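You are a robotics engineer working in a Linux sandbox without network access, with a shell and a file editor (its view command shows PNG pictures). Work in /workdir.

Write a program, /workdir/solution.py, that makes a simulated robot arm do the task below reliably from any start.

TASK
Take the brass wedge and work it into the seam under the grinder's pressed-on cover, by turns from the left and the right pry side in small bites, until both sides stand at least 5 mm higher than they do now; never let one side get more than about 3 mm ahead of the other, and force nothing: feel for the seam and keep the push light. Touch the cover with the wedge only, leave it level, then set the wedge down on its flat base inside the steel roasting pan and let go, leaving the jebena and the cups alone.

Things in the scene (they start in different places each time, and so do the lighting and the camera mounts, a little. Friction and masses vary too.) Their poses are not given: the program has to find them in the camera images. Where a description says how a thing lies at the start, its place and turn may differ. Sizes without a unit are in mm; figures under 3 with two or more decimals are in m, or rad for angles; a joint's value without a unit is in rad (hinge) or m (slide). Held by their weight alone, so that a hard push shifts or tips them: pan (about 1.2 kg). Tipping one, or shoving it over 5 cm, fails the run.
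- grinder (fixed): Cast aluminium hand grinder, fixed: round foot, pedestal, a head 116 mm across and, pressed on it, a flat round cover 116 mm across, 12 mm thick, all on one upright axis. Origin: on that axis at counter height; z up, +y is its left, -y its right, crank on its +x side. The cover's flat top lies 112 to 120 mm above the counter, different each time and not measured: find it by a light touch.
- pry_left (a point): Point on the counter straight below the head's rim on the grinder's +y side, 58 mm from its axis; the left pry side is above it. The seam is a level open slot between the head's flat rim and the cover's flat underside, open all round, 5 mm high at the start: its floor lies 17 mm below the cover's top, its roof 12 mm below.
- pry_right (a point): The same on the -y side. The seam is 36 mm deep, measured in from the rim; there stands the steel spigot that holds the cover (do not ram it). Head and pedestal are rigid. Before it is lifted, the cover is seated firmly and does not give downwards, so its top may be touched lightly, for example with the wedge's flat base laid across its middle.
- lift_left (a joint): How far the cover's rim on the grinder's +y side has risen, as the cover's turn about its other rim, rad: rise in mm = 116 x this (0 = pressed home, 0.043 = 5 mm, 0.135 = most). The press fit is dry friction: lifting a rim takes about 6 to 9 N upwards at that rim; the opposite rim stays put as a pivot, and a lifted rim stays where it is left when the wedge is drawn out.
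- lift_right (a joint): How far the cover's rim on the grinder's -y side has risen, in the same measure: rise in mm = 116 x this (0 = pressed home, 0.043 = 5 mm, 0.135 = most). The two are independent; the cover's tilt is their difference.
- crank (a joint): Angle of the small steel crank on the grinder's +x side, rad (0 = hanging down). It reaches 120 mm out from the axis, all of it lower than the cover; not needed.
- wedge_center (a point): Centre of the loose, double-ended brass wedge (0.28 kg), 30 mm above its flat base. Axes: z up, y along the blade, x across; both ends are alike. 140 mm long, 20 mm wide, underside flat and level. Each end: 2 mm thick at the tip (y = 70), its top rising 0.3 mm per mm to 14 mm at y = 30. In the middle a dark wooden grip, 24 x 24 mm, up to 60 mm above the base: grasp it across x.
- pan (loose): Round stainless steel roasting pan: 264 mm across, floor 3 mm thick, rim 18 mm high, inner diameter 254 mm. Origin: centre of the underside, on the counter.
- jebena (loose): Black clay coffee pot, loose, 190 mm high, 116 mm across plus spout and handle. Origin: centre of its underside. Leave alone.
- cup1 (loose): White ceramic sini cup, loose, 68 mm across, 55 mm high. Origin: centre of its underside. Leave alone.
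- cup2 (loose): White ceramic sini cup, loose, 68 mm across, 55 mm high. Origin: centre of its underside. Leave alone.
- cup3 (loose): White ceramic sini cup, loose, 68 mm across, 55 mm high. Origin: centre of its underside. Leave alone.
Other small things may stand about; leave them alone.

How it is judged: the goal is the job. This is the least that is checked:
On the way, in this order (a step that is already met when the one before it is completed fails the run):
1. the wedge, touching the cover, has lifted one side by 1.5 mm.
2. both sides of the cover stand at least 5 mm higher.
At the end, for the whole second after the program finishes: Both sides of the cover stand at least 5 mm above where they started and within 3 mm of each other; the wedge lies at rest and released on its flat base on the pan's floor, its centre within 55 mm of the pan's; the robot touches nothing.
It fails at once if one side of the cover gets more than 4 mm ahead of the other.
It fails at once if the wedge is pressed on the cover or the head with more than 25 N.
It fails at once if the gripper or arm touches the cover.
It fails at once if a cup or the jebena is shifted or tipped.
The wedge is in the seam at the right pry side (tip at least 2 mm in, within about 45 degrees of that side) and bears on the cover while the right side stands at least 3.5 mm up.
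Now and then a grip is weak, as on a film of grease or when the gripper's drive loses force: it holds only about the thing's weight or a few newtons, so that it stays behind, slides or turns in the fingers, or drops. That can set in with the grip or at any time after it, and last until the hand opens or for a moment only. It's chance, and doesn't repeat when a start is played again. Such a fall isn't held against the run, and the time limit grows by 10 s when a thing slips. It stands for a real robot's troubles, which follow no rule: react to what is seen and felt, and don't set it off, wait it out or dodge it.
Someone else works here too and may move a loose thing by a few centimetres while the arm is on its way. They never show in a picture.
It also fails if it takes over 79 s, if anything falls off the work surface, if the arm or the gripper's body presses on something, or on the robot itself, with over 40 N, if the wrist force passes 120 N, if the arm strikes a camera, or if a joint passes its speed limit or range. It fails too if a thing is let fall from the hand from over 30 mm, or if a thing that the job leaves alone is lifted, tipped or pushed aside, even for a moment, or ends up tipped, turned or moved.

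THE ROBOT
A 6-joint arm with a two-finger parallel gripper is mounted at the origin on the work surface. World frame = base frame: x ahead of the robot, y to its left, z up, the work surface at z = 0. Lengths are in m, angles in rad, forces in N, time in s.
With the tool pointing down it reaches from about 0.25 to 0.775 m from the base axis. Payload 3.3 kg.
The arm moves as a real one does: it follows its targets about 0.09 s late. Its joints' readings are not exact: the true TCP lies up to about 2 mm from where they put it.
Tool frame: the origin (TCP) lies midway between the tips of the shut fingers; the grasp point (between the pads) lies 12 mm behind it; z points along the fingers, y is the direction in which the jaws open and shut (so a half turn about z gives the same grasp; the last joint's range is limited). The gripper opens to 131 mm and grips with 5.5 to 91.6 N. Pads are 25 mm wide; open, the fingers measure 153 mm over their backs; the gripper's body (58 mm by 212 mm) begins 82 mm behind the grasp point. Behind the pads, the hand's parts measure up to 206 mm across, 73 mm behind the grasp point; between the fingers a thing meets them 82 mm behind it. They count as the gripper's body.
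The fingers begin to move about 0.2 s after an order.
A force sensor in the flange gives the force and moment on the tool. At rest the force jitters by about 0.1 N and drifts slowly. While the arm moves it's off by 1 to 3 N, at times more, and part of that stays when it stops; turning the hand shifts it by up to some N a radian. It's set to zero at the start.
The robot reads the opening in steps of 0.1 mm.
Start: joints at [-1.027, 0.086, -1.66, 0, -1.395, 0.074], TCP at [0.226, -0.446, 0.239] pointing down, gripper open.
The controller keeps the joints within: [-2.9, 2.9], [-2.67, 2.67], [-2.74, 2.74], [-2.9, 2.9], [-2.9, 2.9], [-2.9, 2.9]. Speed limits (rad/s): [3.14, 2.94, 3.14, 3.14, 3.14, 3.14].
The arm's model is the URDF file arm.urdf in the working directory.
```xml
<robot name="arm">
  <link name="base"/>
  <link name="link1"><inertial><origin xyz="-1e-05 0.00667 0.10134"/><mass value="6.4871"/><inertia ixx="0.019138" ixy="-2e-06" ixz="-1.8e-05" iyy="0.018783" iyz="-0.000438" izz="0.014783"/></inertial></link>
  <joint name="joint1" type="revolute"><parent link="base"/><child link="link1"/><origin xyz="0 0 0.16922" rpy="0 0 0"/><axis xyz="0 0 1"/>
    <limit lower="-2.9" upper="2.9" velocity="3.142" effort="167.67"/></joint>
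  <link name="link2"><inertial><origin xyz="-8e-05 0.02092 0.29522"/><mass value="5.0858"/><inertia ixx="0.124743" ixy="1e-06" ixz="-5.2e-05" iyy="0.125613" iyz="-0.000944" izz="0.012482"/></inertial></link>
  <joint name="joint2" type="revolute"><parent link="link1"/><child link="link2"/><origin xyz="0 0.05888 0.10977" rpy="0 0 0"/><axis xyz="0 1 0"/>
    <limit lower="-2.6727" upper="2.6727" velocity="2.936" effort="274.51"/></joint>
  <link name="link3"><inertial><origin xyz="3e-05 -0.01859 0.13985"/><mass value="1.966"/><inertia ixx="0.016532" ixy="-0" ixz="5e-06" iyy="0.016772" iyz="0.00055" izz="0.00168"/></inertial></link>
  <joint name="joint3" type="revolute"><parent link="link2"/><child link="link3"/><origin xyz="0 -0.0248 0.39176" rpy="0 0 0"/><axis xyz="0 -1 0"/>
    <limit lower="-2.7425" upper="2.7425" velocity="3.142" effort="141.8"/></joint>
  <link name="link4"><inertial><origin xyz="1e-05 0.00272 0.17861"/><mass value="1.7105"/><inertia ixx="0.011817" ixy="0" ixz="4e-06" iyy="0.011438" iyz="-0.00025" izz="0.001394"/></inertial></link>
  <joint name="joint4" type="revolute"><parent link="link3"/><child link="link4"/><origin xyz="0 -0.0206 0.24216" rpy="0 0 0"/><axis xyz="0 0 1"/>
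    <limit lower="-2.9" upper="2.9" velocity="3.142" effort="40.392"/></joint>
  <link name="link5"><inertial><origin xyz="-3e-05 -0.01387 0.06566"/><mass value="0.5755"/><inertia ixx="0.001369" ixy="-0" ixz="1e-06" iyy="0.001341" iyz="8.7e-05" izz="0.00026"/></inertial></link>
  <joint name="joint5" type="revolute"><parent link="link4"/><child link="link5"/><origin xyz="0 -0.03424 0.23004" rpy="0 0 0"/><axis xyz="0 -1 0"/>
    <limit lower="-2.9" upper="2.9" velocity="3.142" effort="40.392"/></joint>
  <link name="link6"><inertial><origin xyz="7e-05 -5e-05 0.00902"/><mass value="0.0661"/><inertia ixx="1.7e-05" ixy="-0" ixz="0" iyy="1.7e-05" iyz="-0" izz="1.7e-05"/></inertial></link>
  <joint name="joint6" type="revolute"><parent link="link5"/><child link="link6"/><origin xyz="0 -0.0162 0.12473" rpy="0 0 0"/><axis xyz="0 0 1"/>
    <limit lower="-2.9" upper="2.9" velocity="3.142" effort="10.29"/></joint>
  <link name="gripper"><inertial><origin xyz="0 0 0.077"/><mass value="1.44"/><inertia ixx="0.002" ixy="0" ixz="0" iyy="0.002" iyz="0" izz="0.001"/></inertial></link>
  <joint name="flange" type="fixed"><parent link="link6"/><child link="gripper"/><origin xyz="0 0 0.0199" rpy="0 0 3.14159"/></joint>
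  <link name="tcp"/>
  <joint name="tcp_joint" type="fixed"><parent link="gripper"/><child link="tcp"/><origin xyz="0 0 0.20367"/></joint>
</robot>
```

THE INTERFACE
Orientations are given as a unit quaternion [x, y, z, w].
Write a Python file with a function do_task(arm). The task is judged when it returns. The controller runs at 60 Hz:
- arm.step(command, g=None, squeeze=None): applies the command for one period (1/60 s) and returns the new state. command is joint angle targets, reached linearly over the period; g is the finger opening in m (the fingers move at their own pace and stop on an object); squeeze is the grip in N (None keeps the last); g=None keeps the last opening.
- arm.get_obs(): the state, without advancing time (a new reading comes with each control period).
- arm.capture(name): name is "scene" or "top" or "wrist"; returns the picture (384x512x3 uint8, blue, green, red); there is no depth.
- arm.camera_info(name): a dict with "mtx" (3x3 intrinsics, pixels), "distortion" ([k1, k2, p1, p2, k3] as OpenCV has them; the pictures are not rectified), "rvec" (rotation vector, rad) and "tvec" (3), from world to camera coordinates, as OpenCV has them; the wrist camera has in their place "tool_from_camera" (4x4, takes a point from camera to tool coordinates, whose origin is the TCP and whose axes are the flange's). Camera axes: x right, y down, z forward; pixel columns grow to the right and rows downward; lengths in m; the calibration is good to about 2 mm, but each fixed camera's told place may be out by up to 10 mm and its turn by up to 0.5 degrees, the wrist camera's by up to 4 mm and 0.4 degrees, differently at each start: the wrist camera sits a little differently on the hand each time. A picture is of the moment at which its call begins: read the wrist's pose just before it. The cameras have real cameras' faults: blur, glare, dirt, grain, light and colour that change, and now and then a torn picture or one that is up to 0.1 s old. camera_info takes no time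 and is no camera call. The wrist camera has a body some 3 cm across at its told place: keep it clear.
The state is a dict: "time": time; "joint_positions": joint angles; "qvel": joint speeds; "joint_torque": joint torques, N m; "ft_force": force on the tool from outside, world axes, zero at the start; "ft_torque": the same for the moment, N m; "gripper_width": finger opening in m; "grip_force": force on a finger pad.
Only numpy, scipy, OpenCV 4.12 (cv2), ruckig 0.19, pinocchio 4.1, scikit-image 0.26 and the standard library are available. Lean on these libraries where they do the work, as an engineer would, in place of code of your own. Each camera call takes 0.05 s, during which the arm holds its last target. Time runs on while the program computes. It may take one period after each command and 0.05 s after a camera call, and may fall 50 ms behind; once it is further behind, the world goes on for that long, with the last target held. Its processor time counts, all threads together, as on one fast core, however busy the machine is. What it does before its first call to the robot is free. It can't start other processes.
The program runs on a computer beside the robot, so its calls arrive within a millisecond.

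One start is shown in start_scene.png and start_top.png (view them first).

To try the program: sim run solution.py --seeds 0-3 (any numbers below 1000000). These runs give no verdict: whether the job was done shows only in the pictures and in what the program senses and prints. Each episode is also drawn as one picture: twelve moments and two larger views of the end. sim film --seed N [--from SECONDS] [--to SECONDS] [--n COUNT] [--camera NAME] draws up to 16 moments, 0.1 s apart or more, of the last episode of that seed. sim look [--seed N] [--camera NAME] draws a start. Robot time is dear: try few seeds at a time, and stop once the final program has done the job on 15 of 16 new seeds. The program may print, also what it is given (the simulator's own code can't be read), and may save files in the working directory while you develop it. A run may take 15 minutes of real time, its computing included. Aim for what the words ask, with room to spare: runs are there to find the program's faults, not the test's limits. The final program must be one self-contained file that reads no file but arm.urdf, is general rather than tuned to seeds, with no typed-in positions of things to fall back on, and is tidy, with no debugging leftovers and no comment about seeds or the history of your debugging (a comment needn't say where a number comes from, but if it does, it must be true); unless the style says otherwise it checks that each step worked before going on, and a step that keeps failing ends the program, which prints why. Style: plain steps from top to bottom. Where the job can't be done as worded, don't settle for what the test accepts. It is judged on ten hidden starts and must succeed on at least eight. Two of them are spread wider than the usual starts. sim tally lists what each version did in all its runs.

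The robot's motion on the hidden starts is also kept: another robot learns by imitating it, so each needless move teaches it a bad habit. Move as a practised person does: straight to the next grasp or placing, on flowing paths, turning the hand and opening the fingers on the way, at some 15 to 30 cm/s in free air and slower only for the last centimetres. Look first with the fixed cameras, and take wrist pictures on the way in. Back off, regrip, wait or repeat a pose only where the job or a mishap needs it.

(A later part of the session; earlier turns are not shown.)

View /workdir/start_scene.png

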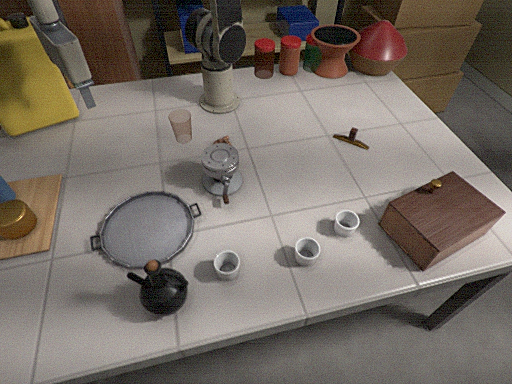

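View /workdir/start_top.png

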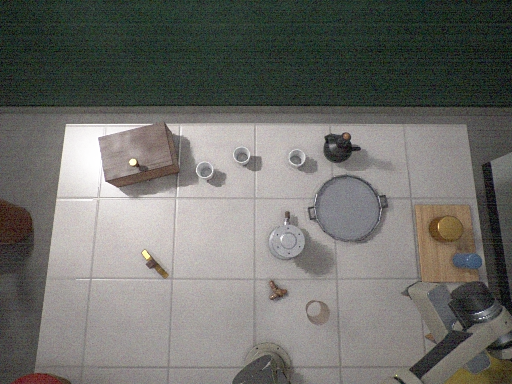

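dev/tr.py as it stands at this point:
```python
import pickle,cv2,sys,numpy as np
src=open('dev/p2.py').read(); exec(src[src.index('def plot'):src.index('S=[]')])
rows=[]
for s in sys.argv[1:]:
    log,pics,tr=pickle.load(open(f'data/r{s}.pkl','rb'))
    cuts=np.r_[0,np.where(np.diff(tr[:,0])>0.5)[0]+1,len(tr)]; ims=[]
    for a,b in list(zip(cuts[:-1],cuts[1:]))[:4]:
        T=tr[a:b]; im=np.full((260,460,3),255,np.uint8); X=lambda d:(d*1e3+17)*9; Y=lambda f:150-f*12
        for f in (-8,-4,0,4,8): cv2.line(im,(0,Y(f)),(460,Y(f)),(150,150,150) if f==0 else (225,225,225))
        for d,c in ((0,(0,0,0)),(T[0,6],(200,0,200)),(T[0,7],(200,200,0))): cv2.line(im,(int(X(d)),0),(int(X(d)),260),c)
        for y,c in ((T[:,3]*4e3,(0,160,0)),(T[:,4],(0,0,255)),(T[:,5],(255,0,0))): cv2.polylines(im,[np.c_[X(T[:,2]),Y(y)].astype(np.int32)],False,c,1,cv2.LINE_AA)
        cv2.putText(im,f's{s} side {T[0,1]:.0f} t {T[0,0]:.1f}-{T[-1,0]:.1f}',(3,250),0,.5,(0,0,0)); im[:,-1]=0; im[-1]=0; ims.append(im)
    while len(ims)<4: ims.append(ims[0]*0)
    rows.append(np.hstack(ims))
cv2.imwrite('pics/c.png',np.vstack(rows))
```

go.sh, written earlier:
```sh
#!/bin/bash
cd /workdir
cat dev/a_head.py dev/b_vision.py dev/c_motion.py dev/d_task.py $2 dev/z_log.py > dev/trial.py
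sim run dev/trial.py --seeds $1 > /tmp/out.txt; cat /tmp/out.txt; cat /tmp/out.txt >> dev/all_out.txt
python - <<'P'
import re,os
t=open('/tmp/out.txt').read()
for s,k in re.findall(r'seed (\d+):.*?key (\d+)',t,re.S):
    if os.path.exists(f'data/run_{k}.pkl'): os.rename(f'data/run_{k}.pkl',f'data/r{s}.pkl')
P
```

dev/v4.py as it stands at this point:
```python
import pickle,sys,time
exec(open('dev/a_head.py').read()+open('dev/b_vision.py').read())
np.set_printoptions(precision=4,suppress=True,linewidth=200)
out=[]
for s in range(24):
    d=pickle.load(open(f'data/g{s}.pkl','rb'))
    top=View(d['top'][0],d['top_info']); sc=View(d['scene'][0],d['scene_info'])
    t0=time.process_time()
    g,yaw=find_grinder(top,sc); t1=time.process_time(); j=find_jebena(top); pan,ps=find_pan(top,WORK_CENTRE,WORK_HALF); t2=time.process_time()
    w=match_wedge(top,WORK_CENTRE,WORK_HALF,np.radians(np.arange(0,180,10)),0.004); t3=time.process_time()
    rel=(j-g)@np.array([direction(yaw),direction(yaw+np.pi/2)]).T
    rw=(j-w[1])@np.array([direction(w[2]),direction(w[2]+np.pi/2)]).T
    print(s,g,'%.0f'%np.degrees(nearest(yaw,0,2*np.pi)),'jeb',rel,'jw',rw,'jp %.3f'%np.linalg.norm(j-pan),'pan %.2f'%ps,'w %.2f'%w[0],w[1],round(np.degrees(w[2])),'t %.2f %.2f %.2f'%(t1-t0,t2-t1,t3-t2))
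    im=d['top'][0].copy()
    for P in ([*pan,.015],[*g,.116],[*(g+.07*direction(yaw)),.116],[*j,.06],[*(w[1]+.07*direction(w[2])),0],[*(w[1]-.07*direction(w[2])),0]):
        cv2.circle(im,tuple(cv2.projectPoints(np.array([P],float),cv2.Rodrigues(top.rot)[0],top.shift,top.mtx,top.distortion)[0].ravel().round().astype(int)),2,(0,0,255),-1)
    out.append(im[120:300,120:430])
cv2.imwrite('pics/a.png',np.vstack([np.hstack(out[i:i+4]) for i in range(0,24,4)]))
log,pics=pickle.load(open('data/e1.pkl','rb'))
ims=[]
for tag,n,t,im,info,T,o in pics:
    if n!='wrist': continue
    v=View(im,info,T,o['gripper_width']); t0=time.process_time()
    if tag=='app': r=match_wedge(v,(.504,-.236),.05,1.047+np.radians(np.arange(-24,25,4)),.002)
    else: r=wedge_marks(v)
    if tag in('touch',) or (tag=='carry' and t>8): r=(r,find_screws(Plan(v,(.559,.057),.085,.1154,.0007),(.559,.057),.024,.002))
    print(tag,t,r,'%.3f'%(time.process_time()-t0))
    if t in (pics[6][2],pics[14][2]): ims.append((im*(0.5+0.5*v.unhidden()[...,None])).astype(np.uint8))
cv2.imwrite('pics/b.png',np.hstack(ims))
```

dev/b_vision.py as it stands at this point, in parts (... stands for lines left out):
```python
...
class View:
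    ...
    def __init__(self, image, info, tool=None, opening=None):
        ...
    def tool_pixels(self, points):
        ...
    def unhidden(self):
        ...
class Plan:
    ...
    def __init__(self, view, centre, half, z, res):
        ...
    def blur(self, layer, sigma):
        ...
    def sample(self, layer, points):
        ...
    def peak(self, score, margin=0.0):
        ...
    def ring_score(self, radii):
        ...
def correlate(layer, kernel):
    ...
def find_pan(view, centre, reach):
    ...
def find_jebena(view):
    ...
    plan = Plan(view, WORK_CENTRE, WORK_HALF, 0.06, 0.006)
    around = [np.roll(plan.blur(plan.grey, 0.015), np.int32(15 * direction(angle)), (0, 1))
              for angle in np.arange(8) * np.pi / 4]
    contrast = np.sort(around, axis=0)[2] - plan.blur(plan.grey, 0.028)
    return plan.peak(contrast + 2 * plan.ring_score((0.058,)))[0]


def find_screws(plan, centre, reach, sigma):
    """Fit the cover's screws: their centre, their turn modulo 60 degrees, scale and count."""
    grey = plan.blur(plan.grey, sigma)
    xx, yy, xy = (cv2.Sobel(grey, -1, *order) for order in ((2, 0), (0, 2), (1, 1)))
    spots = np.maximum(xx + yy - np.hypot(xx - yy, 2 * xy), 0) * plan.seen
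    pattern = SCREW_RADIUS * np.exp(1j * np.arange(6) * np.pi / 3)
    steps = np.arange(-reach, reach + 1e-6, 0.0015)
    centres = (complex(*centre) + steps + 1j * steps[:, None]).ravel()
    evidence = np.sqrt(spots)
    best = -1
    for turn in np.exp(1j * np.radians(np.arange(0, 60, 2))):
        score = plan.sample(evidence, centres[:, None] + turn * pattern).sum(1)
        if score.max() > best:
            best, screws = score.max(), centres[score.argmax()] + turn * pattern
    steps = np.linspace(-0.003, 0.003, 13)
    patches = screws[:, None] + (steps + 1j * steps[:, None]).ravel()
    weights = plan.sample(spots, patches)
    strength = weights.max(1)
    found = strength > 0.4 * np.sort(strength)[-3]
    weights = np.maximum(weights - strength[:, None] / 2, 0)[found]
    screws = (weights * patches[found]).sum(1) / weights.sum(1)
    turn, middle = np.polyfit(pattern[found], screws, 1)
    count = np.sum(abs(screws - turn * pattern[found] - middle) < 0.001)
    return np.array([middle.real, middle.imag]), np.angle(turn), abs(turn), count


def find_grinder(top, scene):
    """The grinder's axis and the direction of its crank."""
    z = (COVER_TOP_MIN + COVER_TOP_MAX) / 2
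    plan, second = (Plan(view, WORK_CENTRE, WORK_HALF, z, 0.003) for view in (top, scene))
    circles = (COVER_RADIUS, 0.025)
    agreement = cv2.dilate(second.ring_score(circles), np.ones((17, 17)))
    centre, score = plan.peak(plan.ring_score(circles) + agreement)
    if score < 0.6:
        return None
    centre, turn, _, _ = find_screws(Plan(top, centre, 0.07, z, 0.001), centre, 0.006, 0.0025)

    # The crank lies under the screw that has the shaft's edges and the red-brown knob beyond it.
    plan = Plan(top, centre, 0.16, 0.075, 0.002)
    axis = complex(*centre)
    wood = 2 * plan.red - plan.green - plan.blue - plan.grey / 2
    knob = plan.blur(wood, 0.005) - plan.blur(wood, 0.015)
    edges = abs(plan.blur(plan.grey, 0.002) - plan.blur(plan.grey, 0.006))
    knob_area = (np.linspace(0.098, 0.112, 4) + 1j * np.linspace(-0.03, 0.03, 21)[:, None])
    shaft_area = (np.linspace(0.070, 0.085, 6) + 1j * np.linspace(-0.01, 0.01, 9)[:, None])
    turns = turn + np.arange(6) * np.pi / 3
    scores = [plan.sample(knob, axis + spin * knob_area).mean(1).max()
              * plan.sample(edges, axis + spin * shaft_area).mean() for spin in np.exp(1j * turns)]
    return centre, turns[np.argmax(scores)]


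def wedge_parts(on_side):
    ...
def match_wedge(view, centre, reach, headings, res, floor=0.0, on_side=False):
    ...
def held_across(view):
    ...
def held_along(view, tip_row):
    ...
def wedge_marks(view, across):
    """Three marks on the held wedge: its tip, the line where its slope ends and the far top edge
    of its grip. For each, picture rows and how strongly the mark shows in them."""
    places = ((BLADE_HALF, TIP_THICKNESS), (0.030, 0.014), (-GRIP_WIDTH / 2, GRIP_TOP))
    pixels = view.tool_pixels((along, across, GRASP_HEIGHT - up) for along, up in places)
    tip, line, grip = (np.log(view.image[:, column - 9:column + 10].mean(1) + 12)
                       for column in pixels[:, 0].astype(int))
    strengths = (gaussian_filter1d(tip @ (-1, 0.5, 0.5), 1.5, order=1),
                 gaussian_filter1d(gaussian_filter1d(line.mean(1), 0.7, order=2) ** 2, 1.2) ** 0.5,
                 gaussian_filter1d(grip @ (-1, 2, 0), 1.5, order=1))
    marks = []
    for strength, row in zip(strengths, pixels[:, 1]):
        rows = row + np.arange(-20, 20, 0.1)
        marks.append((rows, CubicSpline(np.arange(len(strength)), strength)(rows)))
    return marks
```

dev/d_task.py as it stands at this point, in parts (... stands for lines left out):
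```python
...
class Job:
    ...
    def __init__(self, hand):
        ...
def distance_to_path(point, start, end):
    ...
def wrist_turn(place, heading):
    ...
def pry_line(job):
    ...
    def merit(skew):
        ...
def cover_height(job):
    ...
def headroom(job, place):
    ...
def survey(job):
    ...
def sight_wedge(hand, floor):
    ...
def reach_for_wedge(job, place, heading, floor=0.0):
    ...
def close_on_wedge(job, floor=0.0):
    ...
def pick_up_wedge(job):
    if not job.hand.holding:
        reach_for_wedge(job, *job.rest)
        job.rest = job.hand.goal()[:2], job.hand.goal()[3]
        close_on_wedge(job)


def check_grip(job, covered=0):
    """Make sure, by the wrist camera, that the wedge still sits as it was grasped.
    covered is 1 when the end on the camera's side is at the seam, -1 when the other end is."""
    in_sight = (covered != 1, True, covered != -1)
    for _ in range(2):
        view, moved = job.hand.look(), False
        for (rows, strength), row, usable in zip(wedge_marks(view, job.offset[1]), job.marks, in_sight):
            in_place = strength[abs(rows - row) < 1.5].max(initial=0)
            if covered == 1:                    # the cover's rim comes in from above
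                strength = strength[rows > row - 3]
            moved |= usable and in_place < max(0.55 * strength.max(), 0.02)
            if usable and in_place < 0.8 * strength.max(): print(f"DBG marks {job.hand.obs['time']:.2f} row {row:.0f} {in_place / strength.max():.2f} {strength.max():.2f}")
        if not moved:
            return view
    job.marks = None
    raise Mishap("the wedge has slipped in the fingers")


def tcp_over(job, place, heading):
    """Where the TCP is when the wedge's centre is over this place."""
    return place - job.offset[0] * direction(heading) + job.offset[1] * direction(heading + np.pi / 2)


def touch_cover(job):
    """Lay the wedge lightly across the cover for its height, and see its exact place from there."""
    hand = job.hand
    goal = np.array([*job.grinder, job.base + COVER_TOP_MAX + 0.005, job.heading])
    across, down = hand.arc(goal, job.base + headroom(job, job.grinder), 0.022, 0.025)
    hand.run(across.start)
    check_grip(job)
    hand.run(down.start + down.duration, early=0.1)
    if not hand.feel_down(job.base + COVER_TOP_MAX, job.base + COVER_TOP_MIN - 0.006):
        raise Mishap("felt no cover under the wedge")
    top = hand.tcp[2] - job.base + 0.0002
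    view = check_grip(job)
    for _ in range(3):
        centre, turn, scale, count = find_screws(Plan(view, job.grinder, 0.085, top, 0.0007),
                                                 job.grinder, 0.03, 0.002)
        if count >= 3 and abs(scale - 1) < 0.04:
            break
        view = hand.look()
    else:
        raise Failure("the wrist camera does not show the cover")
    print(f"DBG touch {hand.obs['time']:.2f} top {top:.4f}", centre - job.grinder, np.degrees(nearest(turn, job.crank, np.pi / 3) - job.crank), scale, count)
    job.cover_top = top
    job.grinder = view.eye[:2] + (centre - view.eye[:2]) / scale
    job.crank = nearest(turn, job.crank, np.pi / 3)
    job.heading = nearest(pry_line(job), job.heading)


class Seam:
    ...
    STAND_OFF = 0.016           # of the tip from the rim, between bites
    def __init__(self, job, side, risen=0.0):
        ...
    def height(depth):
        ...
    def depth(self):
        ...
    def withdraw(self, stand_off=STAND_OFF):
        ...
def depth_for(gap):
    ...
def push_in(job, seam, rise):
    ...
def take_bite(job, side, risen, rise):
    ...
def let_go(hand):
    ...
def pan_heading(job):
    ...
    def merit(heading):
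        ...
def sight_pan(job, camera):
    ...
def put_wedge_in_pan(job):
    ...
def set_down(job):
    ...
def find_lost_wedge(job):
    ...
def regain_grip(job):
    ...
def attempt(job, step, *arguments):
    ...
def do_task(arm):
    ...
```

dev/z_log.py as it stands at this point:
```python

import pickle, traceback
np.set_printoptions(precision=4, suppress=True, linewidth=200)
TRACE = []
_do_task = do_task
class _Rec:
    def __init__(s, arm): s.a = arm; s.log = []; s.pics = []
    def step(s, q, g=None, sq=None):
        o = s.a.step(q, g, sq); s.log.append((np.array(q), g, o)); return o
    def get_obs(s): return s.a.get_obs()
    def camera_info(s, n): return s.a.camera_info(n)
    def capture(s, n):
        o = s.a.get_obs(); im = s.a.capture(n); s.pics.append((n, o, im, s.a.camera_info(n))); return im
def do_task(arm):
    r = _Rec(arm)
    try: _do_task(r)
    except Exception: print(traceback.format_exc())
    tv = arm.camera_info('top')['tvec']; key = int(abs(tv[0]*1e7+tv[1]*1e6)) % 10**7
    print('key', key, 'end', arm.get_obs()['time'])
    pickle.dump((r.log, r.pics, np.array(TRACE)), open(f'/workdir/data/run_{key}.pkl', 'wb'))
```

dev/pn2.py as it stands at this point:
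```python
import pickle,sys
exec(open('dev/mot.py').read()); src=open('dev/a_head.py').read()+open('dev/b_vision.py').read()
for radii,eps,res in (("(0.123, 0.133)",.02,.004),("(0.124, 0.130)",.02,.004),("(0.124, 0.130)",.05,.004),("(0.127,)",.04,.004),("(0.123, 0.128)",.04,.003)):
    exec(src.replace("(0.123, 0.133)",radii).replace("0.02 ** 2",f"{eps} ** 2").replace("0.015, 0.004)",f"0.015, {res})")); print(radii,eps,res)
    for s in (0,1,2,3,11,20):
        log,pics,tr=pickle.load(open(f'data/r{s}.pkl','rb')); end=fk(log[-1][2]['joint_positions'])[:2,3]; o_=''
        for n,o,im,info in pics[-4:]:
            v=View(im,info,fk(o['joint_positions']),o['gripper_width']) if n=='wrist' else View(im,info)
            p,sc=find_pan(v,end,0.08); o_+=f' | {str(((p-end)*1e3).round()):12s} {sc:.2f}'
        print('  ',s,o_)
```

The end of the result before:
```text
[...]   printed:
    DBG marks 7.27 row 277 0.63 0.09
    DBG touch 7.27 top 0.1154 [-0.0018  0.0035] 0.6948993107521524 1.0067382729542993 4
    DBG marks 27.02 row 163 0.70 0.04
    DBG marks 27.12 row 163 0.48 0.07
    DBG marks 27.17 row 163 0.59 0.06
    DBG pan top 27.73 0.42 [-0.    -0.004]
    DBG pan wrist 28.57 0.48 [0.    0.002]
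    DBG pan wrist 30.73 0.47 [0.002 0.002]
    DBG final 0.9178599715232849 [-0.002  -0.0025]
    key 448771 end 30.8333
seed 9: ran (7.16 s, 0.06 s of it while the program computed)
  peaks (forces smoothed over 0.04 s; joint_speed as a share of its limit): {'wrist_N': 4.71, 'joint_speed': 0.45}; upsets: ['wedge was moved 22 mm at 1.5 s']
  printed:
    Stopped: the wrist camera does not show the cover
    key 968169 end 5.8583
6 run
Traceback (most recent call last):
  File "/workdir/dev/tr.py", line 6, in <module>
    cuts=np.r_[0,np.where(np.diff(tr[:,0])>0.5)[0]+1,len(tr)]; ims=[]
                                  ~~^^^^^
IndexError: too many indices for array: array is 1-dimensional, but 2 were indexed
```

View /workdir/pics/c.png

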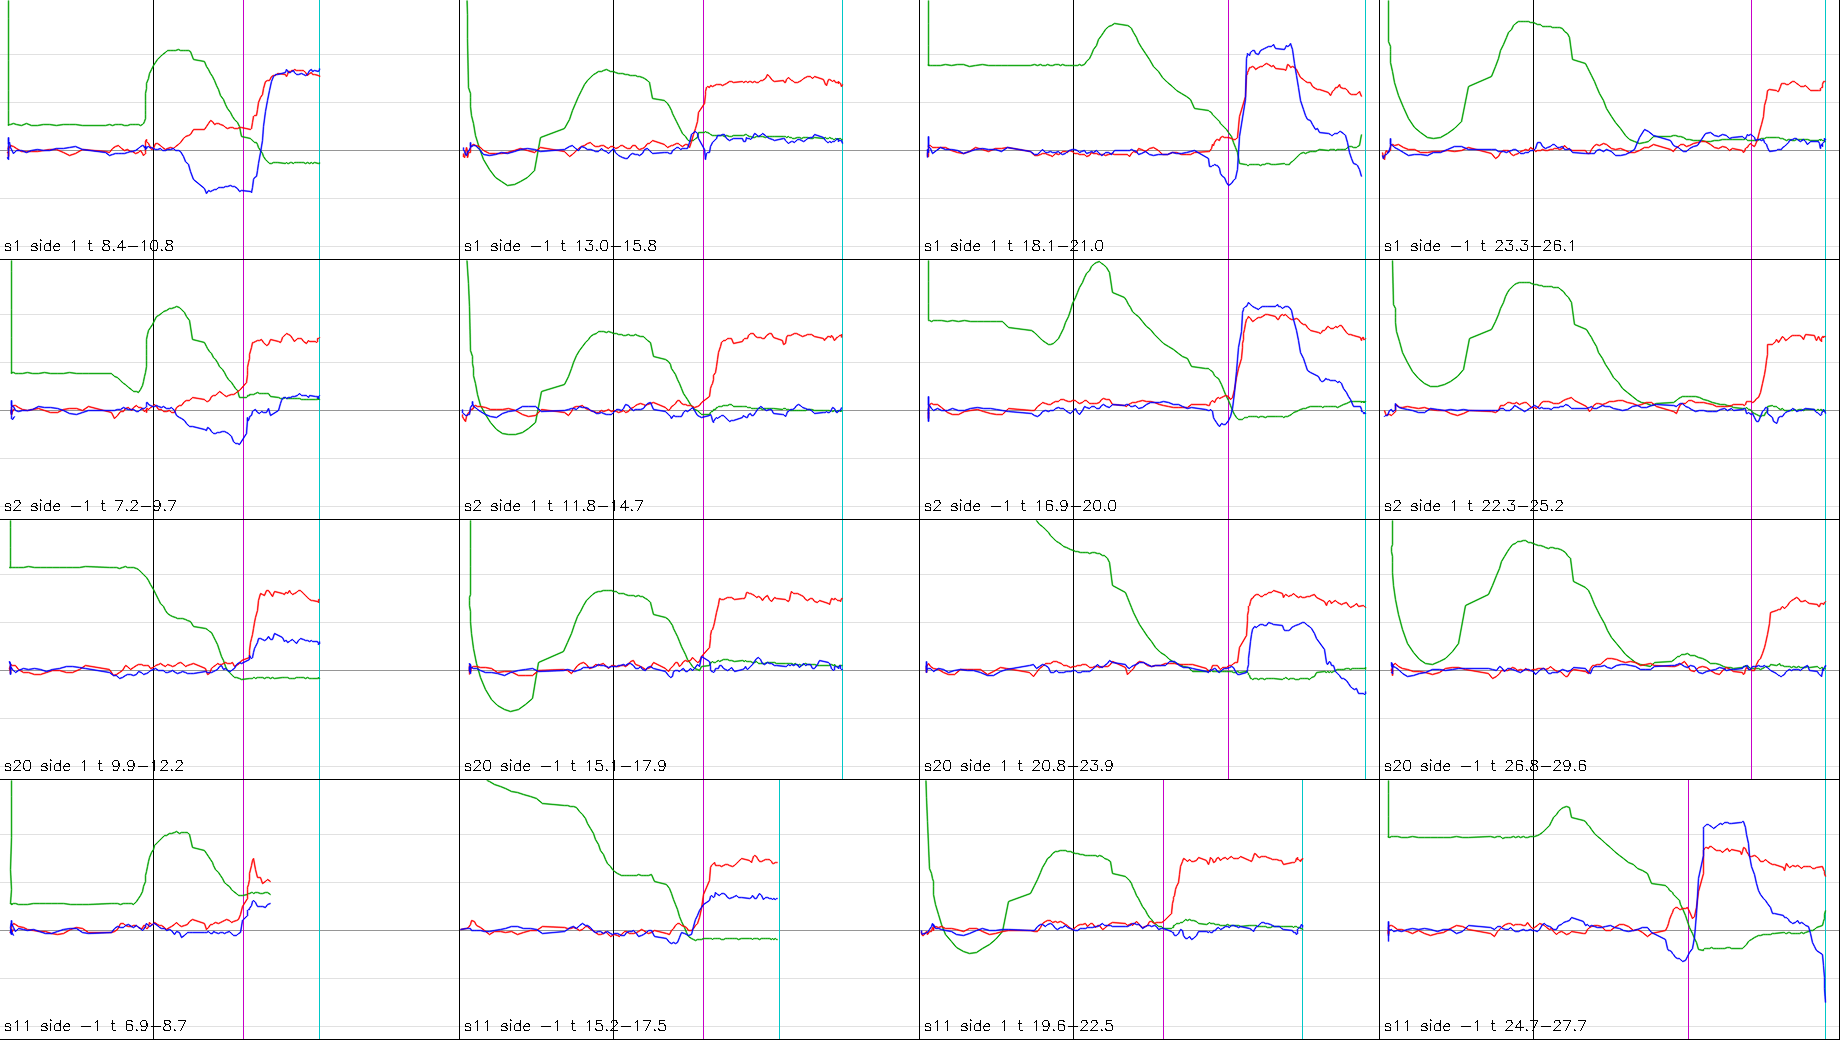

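```bash
cd /workdir; python dev/tr.py 4 5 6 7 8; python - <<'E'
import pickle,cv2,numpy as np
ims=[]
for s,T in ((9,5.7),(6,7.42),(8,7.22),(8,27.1),(4,7.32),(7,8.6)):
    log,pics,tr=pickle.load(open(f'data/r{s}.pkl','rb'))
    n,o,im,info=min(pics,key=lambda p:abs(p[1]['time']-T))
    ims.append(cv2.resize(im[70:320,110:370],None,fx=2.3,fy=2.3,interpolation=cv2.INTER_CUBIC))
cv2.imwrite('pics/b.png',np.vstack([np.hstack(ims[:3]),np.hstack(ims[3:])]))
E
```

View /workdir/pics/b.png

View /workdir/pics/c.png

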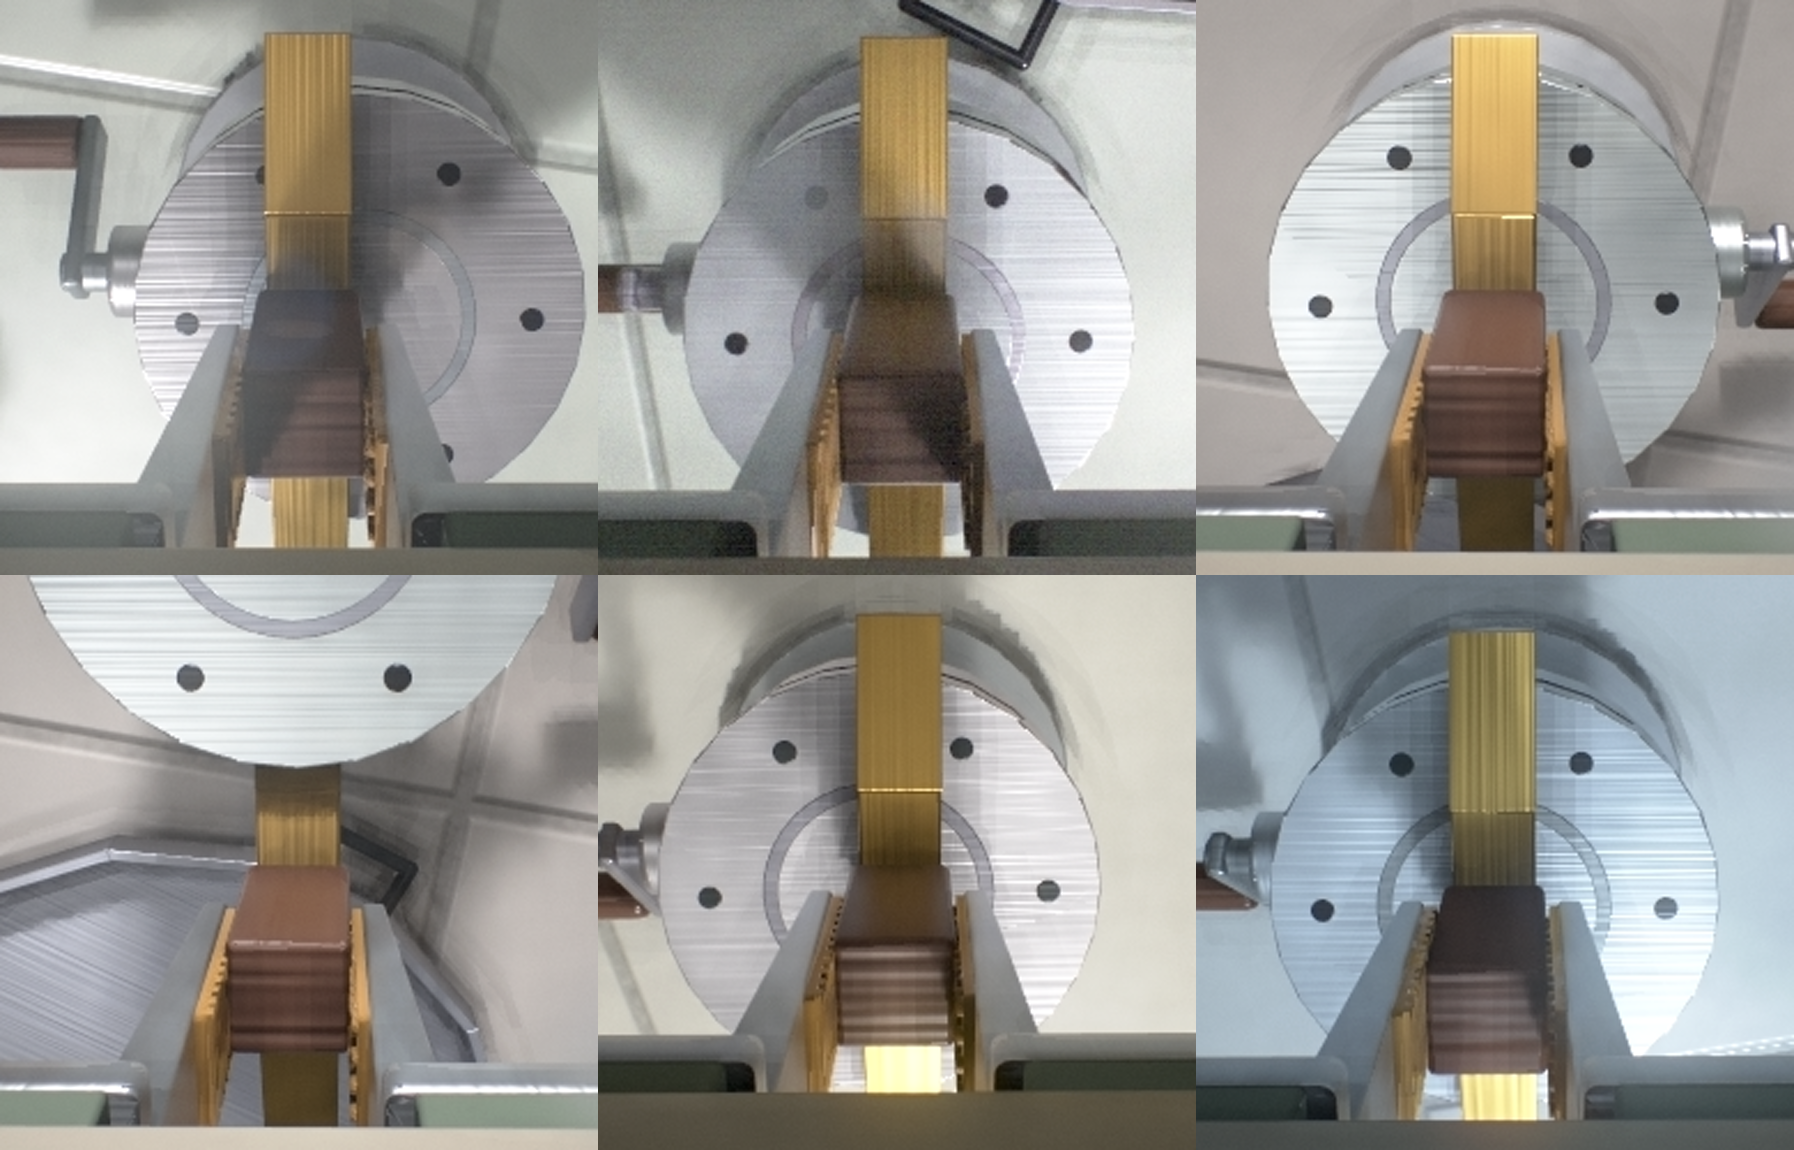

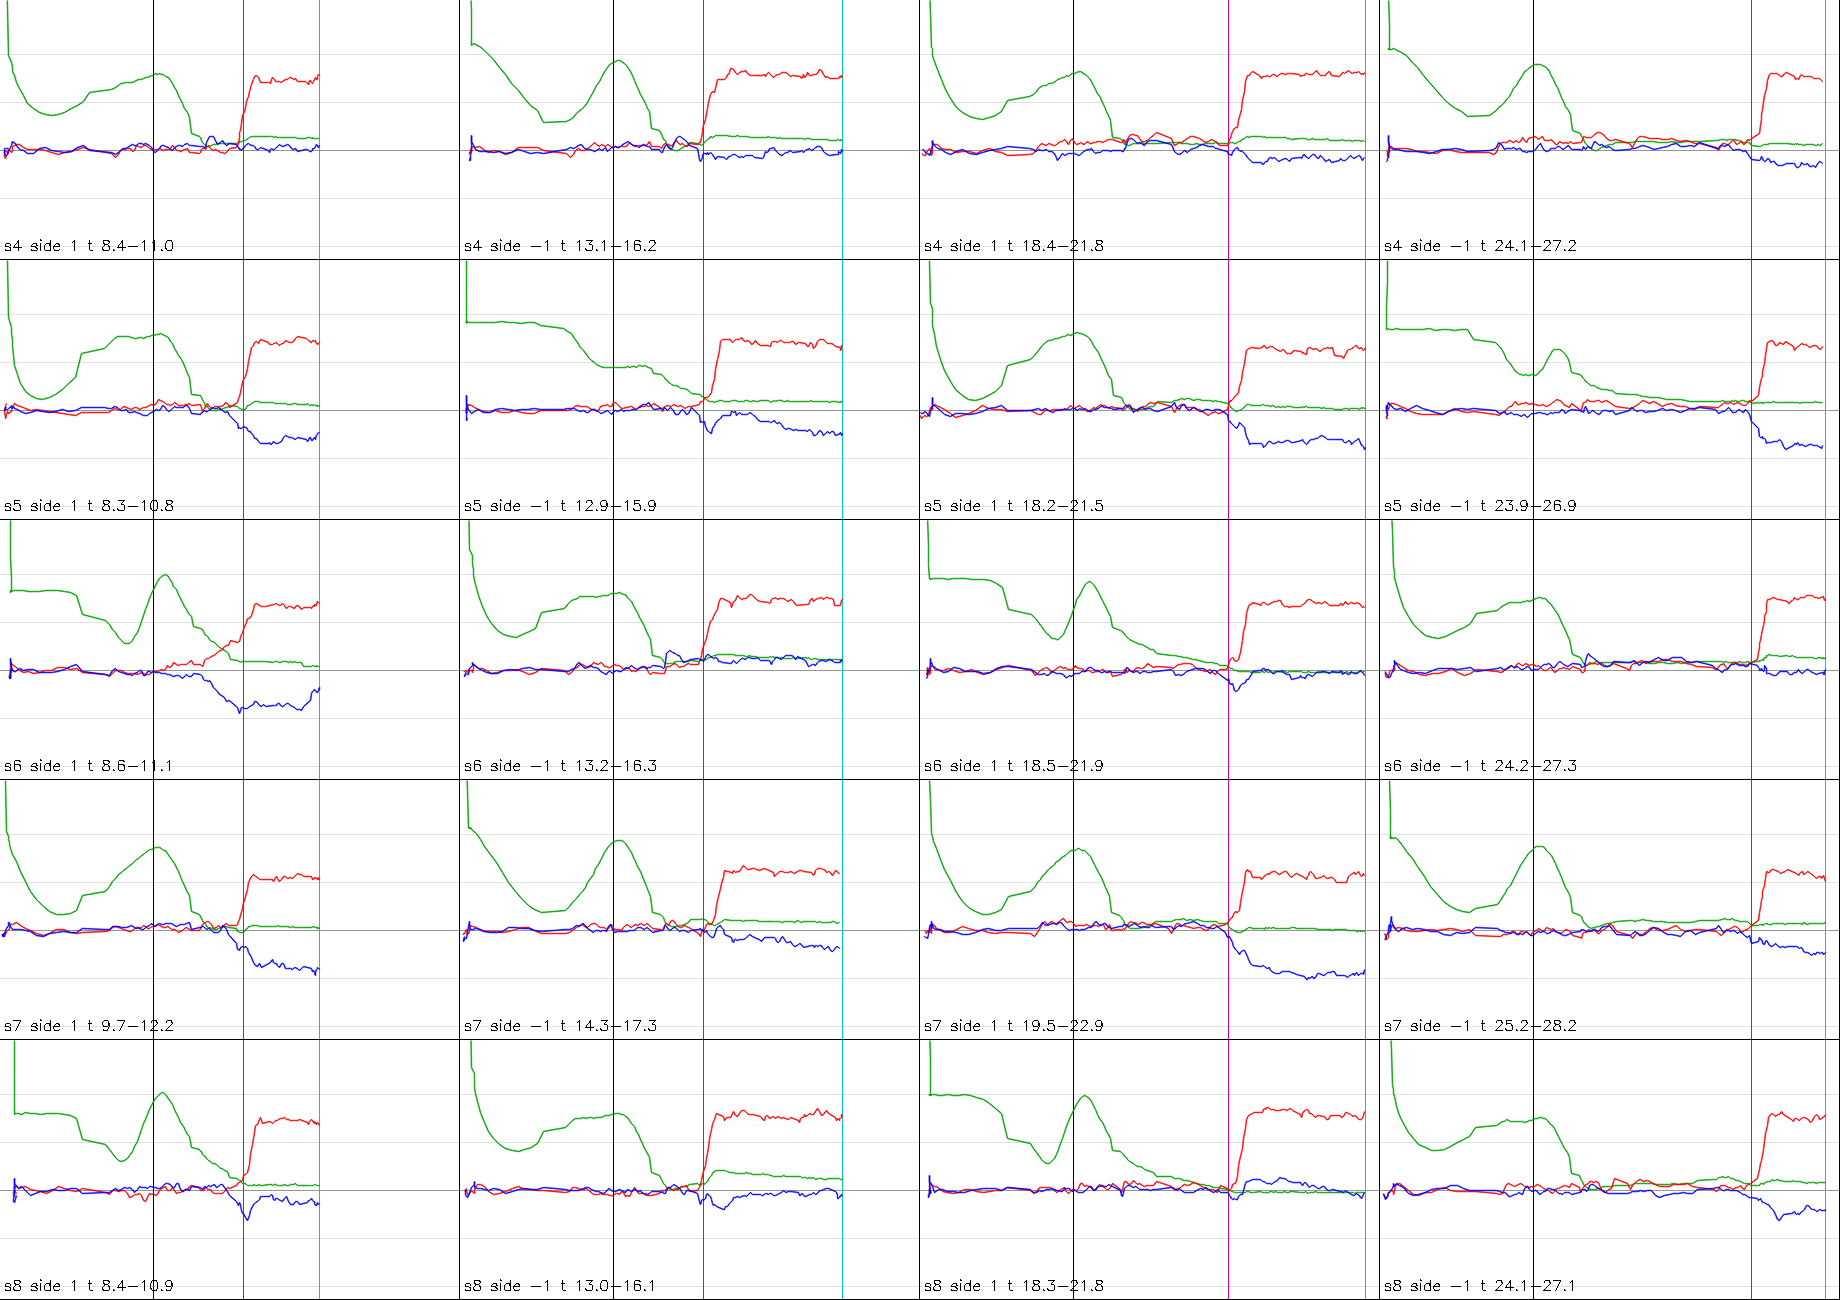

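```bash
cd /workdir; python - <<'E'
def sub(a,b,new):
    global s
    i=s.index(a); j=s.index(b,i) if b else len(s); s=s[:i]+new+s[j:]
def rep(a,b):
    global s
    assert a in s,a
    s=s.replace(a,b)
s=open('dev/b_vision.py').read()
sub("def find_screws","def find_grinder",'''def find_screws(plan, centre, reach, turns):
    """Fit the ring of screws: its centre, turn and scale, or None if it does not show."""
    grey = plan.blur(plan.grey, 0.0022)
    xx, yy, xy = (cv2.Sobel(grey, -1, *order) for order in ((2, 0), (0, 2), (1, 1)))
    spots = np.maximum(xx + yy - np.hypot(xx - yy, 2 * xy), 1e-9)
    warmth = plan.blur(plan.red - plan.blue, 0.001)
    not_brass = np.float32(warmth < np.median(warmth) + 0.25)
    clear = plan.seen * cv2.erode(not_brass, np.ones((int(0.007 / plan.res) | 1,) * 2))

    pattern = SCREW_RADIUS * np.exp(1j * np.arange(6) * np.pi / 3)
    steps = np.arange(-reach, reach + 1e-6, 0.0015)
    centres = (complex(*centre) + steps + 1j * steps[:, None]).ravel()
    evidence, best = np.sqrt(spots) * clear, -1
    for turn in np.exp(1j * turns):
        score = plan.sample(evidence, centres[:, None] + turn * pattern).sum(1)
        if score.max() > best:
            best, screws = score.max(), centres[score.argmax()] + turn * pattern

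    steps = np.linspace(-0.003, 0.003, 13)
    patches = screws[:, None] + (steps + 1j * steps[:, None]).ravel()
    weights = plan.sample(spots, patches)
    strength = weights.max(1) * (plan.sample(clear, screws)[0] > 0.5)
    weights = np.maximum(weights - weights.max(1, keepdims=True) / 2, 0)
    screws = (weights * patches).sum(1) / weights.sum(1)
    found = [i for i in np.argsort(-strength) if strength[i] > 0.25 * strength.max()]
    while len(found) >= 2:
        turn, middle = np.polyfit(pattern[found], screws[found], 1)
        if abs(screws - turn * pattern - middle)[found].max() < max(0.0006, 1.2 * plan.res):
            return np.array([middle.real, middle.imag]), np.angle(turn), abs(turn)
        found.pop()
    return None


''')
rep('''    if score < 0.6:
        return None
    centre, turn, _, _ = find_screws(Plan(top, centre, 0.07, z, 0.001), centre, 0.006, 0.0025)
''','''    screws = find_screws(Plan(top, centre, 0.07, z, 0.0012), centre, 0.006, HALF_TURN / 3 / 2 * 2)
    if score < 0.6 or screws is None:
        return None
    centre, turn, _ = screws
''')
rep("HALF_TURN / 3 / 2 * 2","HALF_TURN / 3")
rep("grip @ (-1, 2, 0)","grip @ (-1, 1.4, 0)")
s+='''def marks_moved(view, across, rows_then, covered):
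    """Whether the marks show somewhere else than in the rows where they were.
    covered is 1 when the end on the camera's side is at the seam, -1 when the other end is."""
    usable, faintest = (covered != 1, True, covered != -1), (0.03, 0.08, 0.04)
    in_place = False
    for (rows, strength), row, use, faint in zip(wedge_marks(view, across), rows_then, usable, faintest):
        here = strength[abs(rows - row) < 1.2].max(initial=0)
        best = strength[rows > row - 3].max() if covered == 1 else strength.max()
        DBG.append((use, here, best))
        if use and best > faint and here < 0.45 * best:
            return True
        in_place |= use and here > faint / 2
    return not in_place


'''
open('dev/b_vision.py','w').write(s)
s=open('dev/d_task.py').read()
sub("def check_grip","def tcp_over",'''def check_grip(job, covered=0):
    """Make sure, by the wrist camera, that the wedge still sits as it was grasped."""
    for _ in range(2):
        view = job.hand.look()
        if not marks_moved(view, job.offset[1], job.marks, covered):
            return view
        print("DBG marks", job.hand.obs['time'], np.round(DBG[-3:], 2).tolist())
    job.marks = None
    raise Mishap("the wedge has slipped in the fingers")


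''')
sub("    for _ in range(3):\n        centre, turn","    job.cover_top = top",'''    for _ in range(3):
        screws = find_screws(Plan(view, job.grinder, 0.085, top, 0.0007), job.grinder, 0.03,
                             job.crank + np.radians(np.arange(-6, 7, 2)))
        if screws and abs(screws[2] - 1) < 0.04:
            break
        view = hand.look()
    else:
        job.marks = None
        raise Mishap("the wrist camera does not show the cover's screws")
    centre, turn, scale = screws
    print(f"DBG touch {hand.obs['time']:.2f} top {top:.4f}", centre - job.grinder, np.degrees(nearest(turn, job.crank, np.pi / 3) - job.crank), scale)
''')
open('dev/d_task.py','w').write(s)
s=open('dev/z_log.py').read(); rep("TRACE = []","TRACE = []; DBG = []"); open('dev/z_log.py','w').write(s)
E
cat > dev/off.py <<'E'
import pickle,sys,time
exec(open('dev/mot.py').read()); exec(open('dev/a_head.py').read()+open('dev/b_vision.py').read()); DBG=[]
np.set_printoptions(precision=2,suppress=True,linewidth=200)
for s in sys.argv[1:]:
    log,pics,tr=pickle.load(open(f'data/r{s}.pkl','rb')); ref=None
    g,yaw=find_grinder(View(pics[0][2],pics[0][3]),View(pics[1][2],pics[1][3])); R=[]; alarms=[]; done=False; sc=None
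    for n,o,im,info in pics:
        if n!='wrist': continue
        if o['grip_force']<1: ref=None; continue
        T=fk(o['joint_positions']); v=View(im,info,T,o['gripper_width'])
        if ref is None: ac=held_across(v); ref=[r[x.argmax()] for r,x in wedge_marks(v,ac)]; base=T[2,3]; continue
        d=g-T[:2,3]; D=np.linalg.norm(d)
        if D<0.003 and not done:
            done=True; t=time.process_time(); sc=find_screws(Plan(v,g,.085,T[2,3]-base,.0007),g,.03,yaw+np.radians(np.arange(-6,7,2))); t=time.process_time()-t
            sc=sc and ((sc[0]-g)*1e3,round(np.degrees(nearest(sc[1],yaw,np.pi/3)-yaw),1),round(sc[2],4),round(t,3))
        cov=np.sign(d@T[:2,0]) if 0.07<D<0.17 and T[2,3]>0.12 else 0
        DBG.clear()
        if marks_moved(v,ac,ref,cov): alarms.append(round(o['time'],1))
        else: R.append([(h/b if u and b>f else 1) for (u,h,b),f in zip(DBG,(.03,.08,.04))]+[(b if u else 1) for u,h,b in DBG])
    print(s,'min ratio/strength',np.min(R,0),alarms,sc)
E
python dev/off.py 0 1 2 3 4 5 6 7 8 9 11 20; sed -i 's/^log,pics=pickle.load(open(.data\/e1.*/sys.exit()/' dev/v4.py; python dev/v4.py | cut -c1-28 | paste - - - -
```

```text
0 min ratio/strength [1.   1.   1.   0.08 0.09 0.06] [] (array([-6.85,  3.52]), np.float64(0.9), np.float64(1.008), 0.006)
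1 min ratio/strength [0.99 1.   1.   0.08 0.12 0.06] [] (array([ 8.79, -9.01]), np.float64(0.8), np.float64(1.005), 0.011)
2 min ratio/strength [1.   1.   1.   0.07 0.08 0.06] [] (array([-10.12,   3.1 ]), np.float64(0.4), np.float64(1.0021), 0.008)
3 min ratio/strength [1.   1.   1.   0.1  0.27 0.13] [] (array([-3.45,  7.22]), np.float64(0.5), np.float64(1.0059), 0.005)
4 min ratio/strength [1.   1.   1.   0.1  0.3  0.06] [] (array([ 5.97, -1.41]), np.float64(1.3), np.float64(0.9905), 0.006)
5 min ratio/strength [1.   0.73 1.   0.09 0.06 0.09] [] (array([2.96, 3.2 ]), np.float64(1.2), np.float64(0.9957), 0.005)
6 min ratio/strength [1.   1.   1.   0.09 0.06 0.07] [] (array([-0.05,  6.45]), np.float64(0.7), np.float64(1.0149), 0.006)
7 min ratio/strength [1.   1.   1.   0.09 0.07 0.08] [] (array([1.97, 3.92]), np.float64(0.6), np.float64(1.0081), 0.006)
8 min ratio/strength [0.9  1.   1.   0.06 0.04 0.05] [] (array([-1.72,  3.43]), np.float64(0.7), np.float64(1.0079), 0.007)
9 min ratio/strength [1.   1.   1.   0.08 0.18 0.09] [] (array([-13.11,  -2.57]), np.float64(0.8), np.float64(1.0065), 0.006)
11 min ratio/strength [1.   0.99 1.   0.1  0.18 0.09] [8.7, 8.8] (array([9.1 , 5.23]), np.float64(0.0), np.float64(0.9973), 0.006)
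20 min ratio/strength [1.   1.   1.   0.1  0.17 0.13] [] (array([-0.38,  9.11]), np.float64(0.3), np.float64(1.0119), 0.006)
0 [ 0.4953 -0.1061] -17 jeb 	1 [0.5948 0.0606] 15 jeb [ 0	2 [ 0.5637 -0.0294] -14 jeb 	3 [0.5593 0.0586] 3 jeb [ 0.
4 [ 0.5065 -0.0764] -15 jeb 	5 [0.6087 0.0321] -8 jeb [ 0	6 [ 0.5057 -0.1377] -4 jeb [	7 [ 0.5841 -0.0599] -9 jeb [
8 [ 0.4987 -0.0103] 10 jeb [	9 [ 0.6162 -0.0607] 9 jeb [ 	10 [ 0.4543 -0.0928] -12 jeb	11 [ 0.5346 -0.0391] -16 jeb
12 [0.5606 0.0743] -11 jeb [	13 [0.6094 0.0533] -8 jeb [ 	14 [ 0.6213 -0.022 ] 13 jeb 	15 [0.6213 0.0518] -16 jeb [
16 [ 0.4912 -0.1178] -5 jeb 	17 [ 0.5819 -0.0284] -5 jeb 	18 [ 0.4485 -0.0401] -14 jeb	19 [ 0.525  -0.0589] -15 jeb
20 [0.6044 0.0825] 1 jeb [0.	21 [0.5219 0.0957] -14 jeb [	22 [ 0.5388 -0.036 ] 5 jeb [	23 [0.6103 0.0615] -14 jeb [
```

```bash
cd /workdir; cat > dev/y_drop.py <<'E'

_survey, _step = survey, Hand.step
JOB = []; UNTIL = [0]
def survey(job): JOB.append(job); _survey(job)
def _dist(j): return np.linalg.norm(j.hand.tcp[:2] - j.grinder)
def _speed(j): return np.linalg.norm(j.hand.velocity[:2])
CASES = dict(
    carry=lambda j: _speed(j) > 0.15 and j.hand.tcp[2] > 0.12 and _dist(j) > 0.2,
    lift=lambda j: j.hand.velocity[2] > 0.05 and j.hand.tcp[2] < 0.06,
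    touch=lambda j: _dist(j) < 0.01 and _speed(j) < 0.01,
    front=lambda j: 0.135 < _dist(j) < 0.14 and 0.01 < _speed(j) < 0.04 and j.hand.tcp[2] < 0.145,
    seam=lambda j: max(j.rise.values()) > 0.003 and 0.09 < _dist(j) < 0.11 and _speed(j) < 0.02,
    cross=lambda j: max(j.rise.values()) > 0.002 and _dist(j) < 0.11 and _speed(j) > 0.2,
    cross2=lambda j: max(j.rise.values()) > 0.002 and _dist(j) < 0.02 and _speed(j) > 0.2,
    pan=lambda j: min(j.rise.values()) > 0.006 and _speed(j) > 0.15,
)
def step(self, *a, **k):
    j = JOB[0] if JOB else None
    if j and DROPS and self.firm and j.marks is not None and CASES[DROPS[0]](j):
        print('INJECT', DROPS.pop(0), self.obs['time']); UNTIL[0] = self.clock + 0.25
    keep = self.opening
    if self.clock < UNTIL[0] and keep == 0: self.opening = 0.029
    _step(self, *a, **k); self.opening = keep
Hand.step = step
E
run(){ (cat dev/y_drop.py; echo "DROPS = $2") > dev/y_tmp.py; dev/go.sh $1 dev/y_tmp.py | grep -v drawn; }; declare -f run > dev/run.fn
run 12 "['carry','seam']"; run 13 "['lift','front','cross']"
```

```text
seed 12: ran (11.32 s, 0.09 s of it while the program computed)
  peaks (forces smoothed over 0.04 s; joint_speed as a share of its limit): {'wrist_N': 5.16, 'joint_speed': 0.5}
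  printed:
    DBG sight 1.49 z 0.175 score 0.83 [ 0.     -0.0075] 0.0
    DBG sight 1.84 z 0.115 score 0.86 [0. 0.] 0.0
    DBG grasp 2.89 [ 81.5027 160.5208 274.9664] [0.033  0.0029 0.    ]
    INJECT carry 3.6417
    3.9 s, touch_cover: the grip has gone weak
    4.1 s, touch_cover: the wedge has left the fingers
    DBG lost wrist [(0.575717568397522, array([ 0.5052, -0.2138]), np.float64(1.0471975511965976), np.float64(0.0))]
    DBG sight 5.19 z 0.172 score 0.69 [ 0.0015 -0.009 ] 0.0
    DBG sight 5.54 z 0.115 score 0.62 [-0.003   0.0075] 0.02666666666666684
    7.3 s, touch_cover: the fingers did not close on the grip
    DBG lost wrist [(0.5559947490692139, array([ 0.504 , -0.2153]), np.float64(1.0471975511965976), np.float64(0.0))]
    DBG sight 7.94 z 0.102 score 0.63 [0.0015 0.0015] 0.02666666666666684
    DBG sight 8.29 z 0.100 score 0.61 [-0.0015 -0.0015] -0.02666666666666684
    10.0 s, touch_cover: the fingers did not close on the grip
    Stopped: touch_cover keeps failing: the fingers did not close on the grip
    key 730535 end 10.025
1 run
seed 13: ran (21.75 s, 0.07 s of it while the program computed)
  peaks (forces smoothed over 0.04 s; joint_speed as a share of its limit): {'wrist_N': 57.95, 'joint_speed': 0.22}; upsets: ['wedge was moved 32 mm at 0.9 s']
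  printed:
    DBG sight 1.42 z 0.175 score 0.82 [-0.015  -0.0255] 0.026666666666666672
    DBG sight 1.77 z 0.115 score 0.81 [-0.012 -0.009] -0.05333333333333333
    DBG sight 2.25 z 0.080 score 0.90 [-0.0015  0.0015] -0.02666666666666666
    DBG grasp 3.32 [ 86.8061 166.2248 280.2722] [0.0329 0.0002 0.003 ]
    INJECT lift 3.5167
    3.7 s, touch_cover: the grip has gone weak
    3.9 s, touch_cover: the wedge has left the fingers
    DBG lost wrist [(0.7889482975006104, array([ 0.4084, -0.3176]), np.float64(0.0), np.float64(0.0))]
    DBG sight 4.53 z 0.111 score 0.92 [ 0.     -0.0015] -0.05333333333333333
    DBG sight 4.88 z 0.102 score 0.87 [ 0.003  -0.0015] 0.026666666666666672
    DBG grasp 5.93 [ 91.7052 169.924  285.3711] [ 0.0329 -0.0024  0.0027]
    DBG touch 9.07 top 0.1169 [-0.0069 -0.0065] 0.3921868805981072 1.009153327123485
    INJECT front 10.4667
    11.2 s, take_bite: the grip has gone weak
    11.3 s, take_bite: the wedge has left the fingers
    DBG lost wrist [(0.7679970860481262, array([ 0.5795, -0.1151]), np.float64(1.2217304763960306), np.float64(0.0))]
    DBG sight 12.32 z 0.116 score 0.90 [0.0015 0.003 ] 0.07166666666666677
    DBG sight 12.67 z 0.082 score 0.92 [-0.0015 -0.003 ] 0.0
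    DBG grasp 13.72 [ 86.3027 165.3214 281.468 ] [0.0327 0.0004 0.002 ]
    INJECT cross 18.3333
    18.6 s, take_bite: the grip has gone weak
    18.8 s, take_bite: the wedge has left the fingers
    DBG lost wrist [(0.7190779447555542, array([0.5965, 0.0095]), np.float64(1.5707963267948966), np.float64(0.0)), (0.669969379901886, array([0.5988, 0.0276]), np.float64(1.3962634015954636), np.float64(0.1191355721585015))]
    DBG sight 19.82 z 0.171 score 0.62 [0.0015 0.003 ] -0.20500000000000007
    20.4 s, take_bite: bumped into something
    20.4 s, take_bite: bumped into something
    Stopped: take_bite keeps failing: bumped into something
    key 927007 end 20.45
1 run
```

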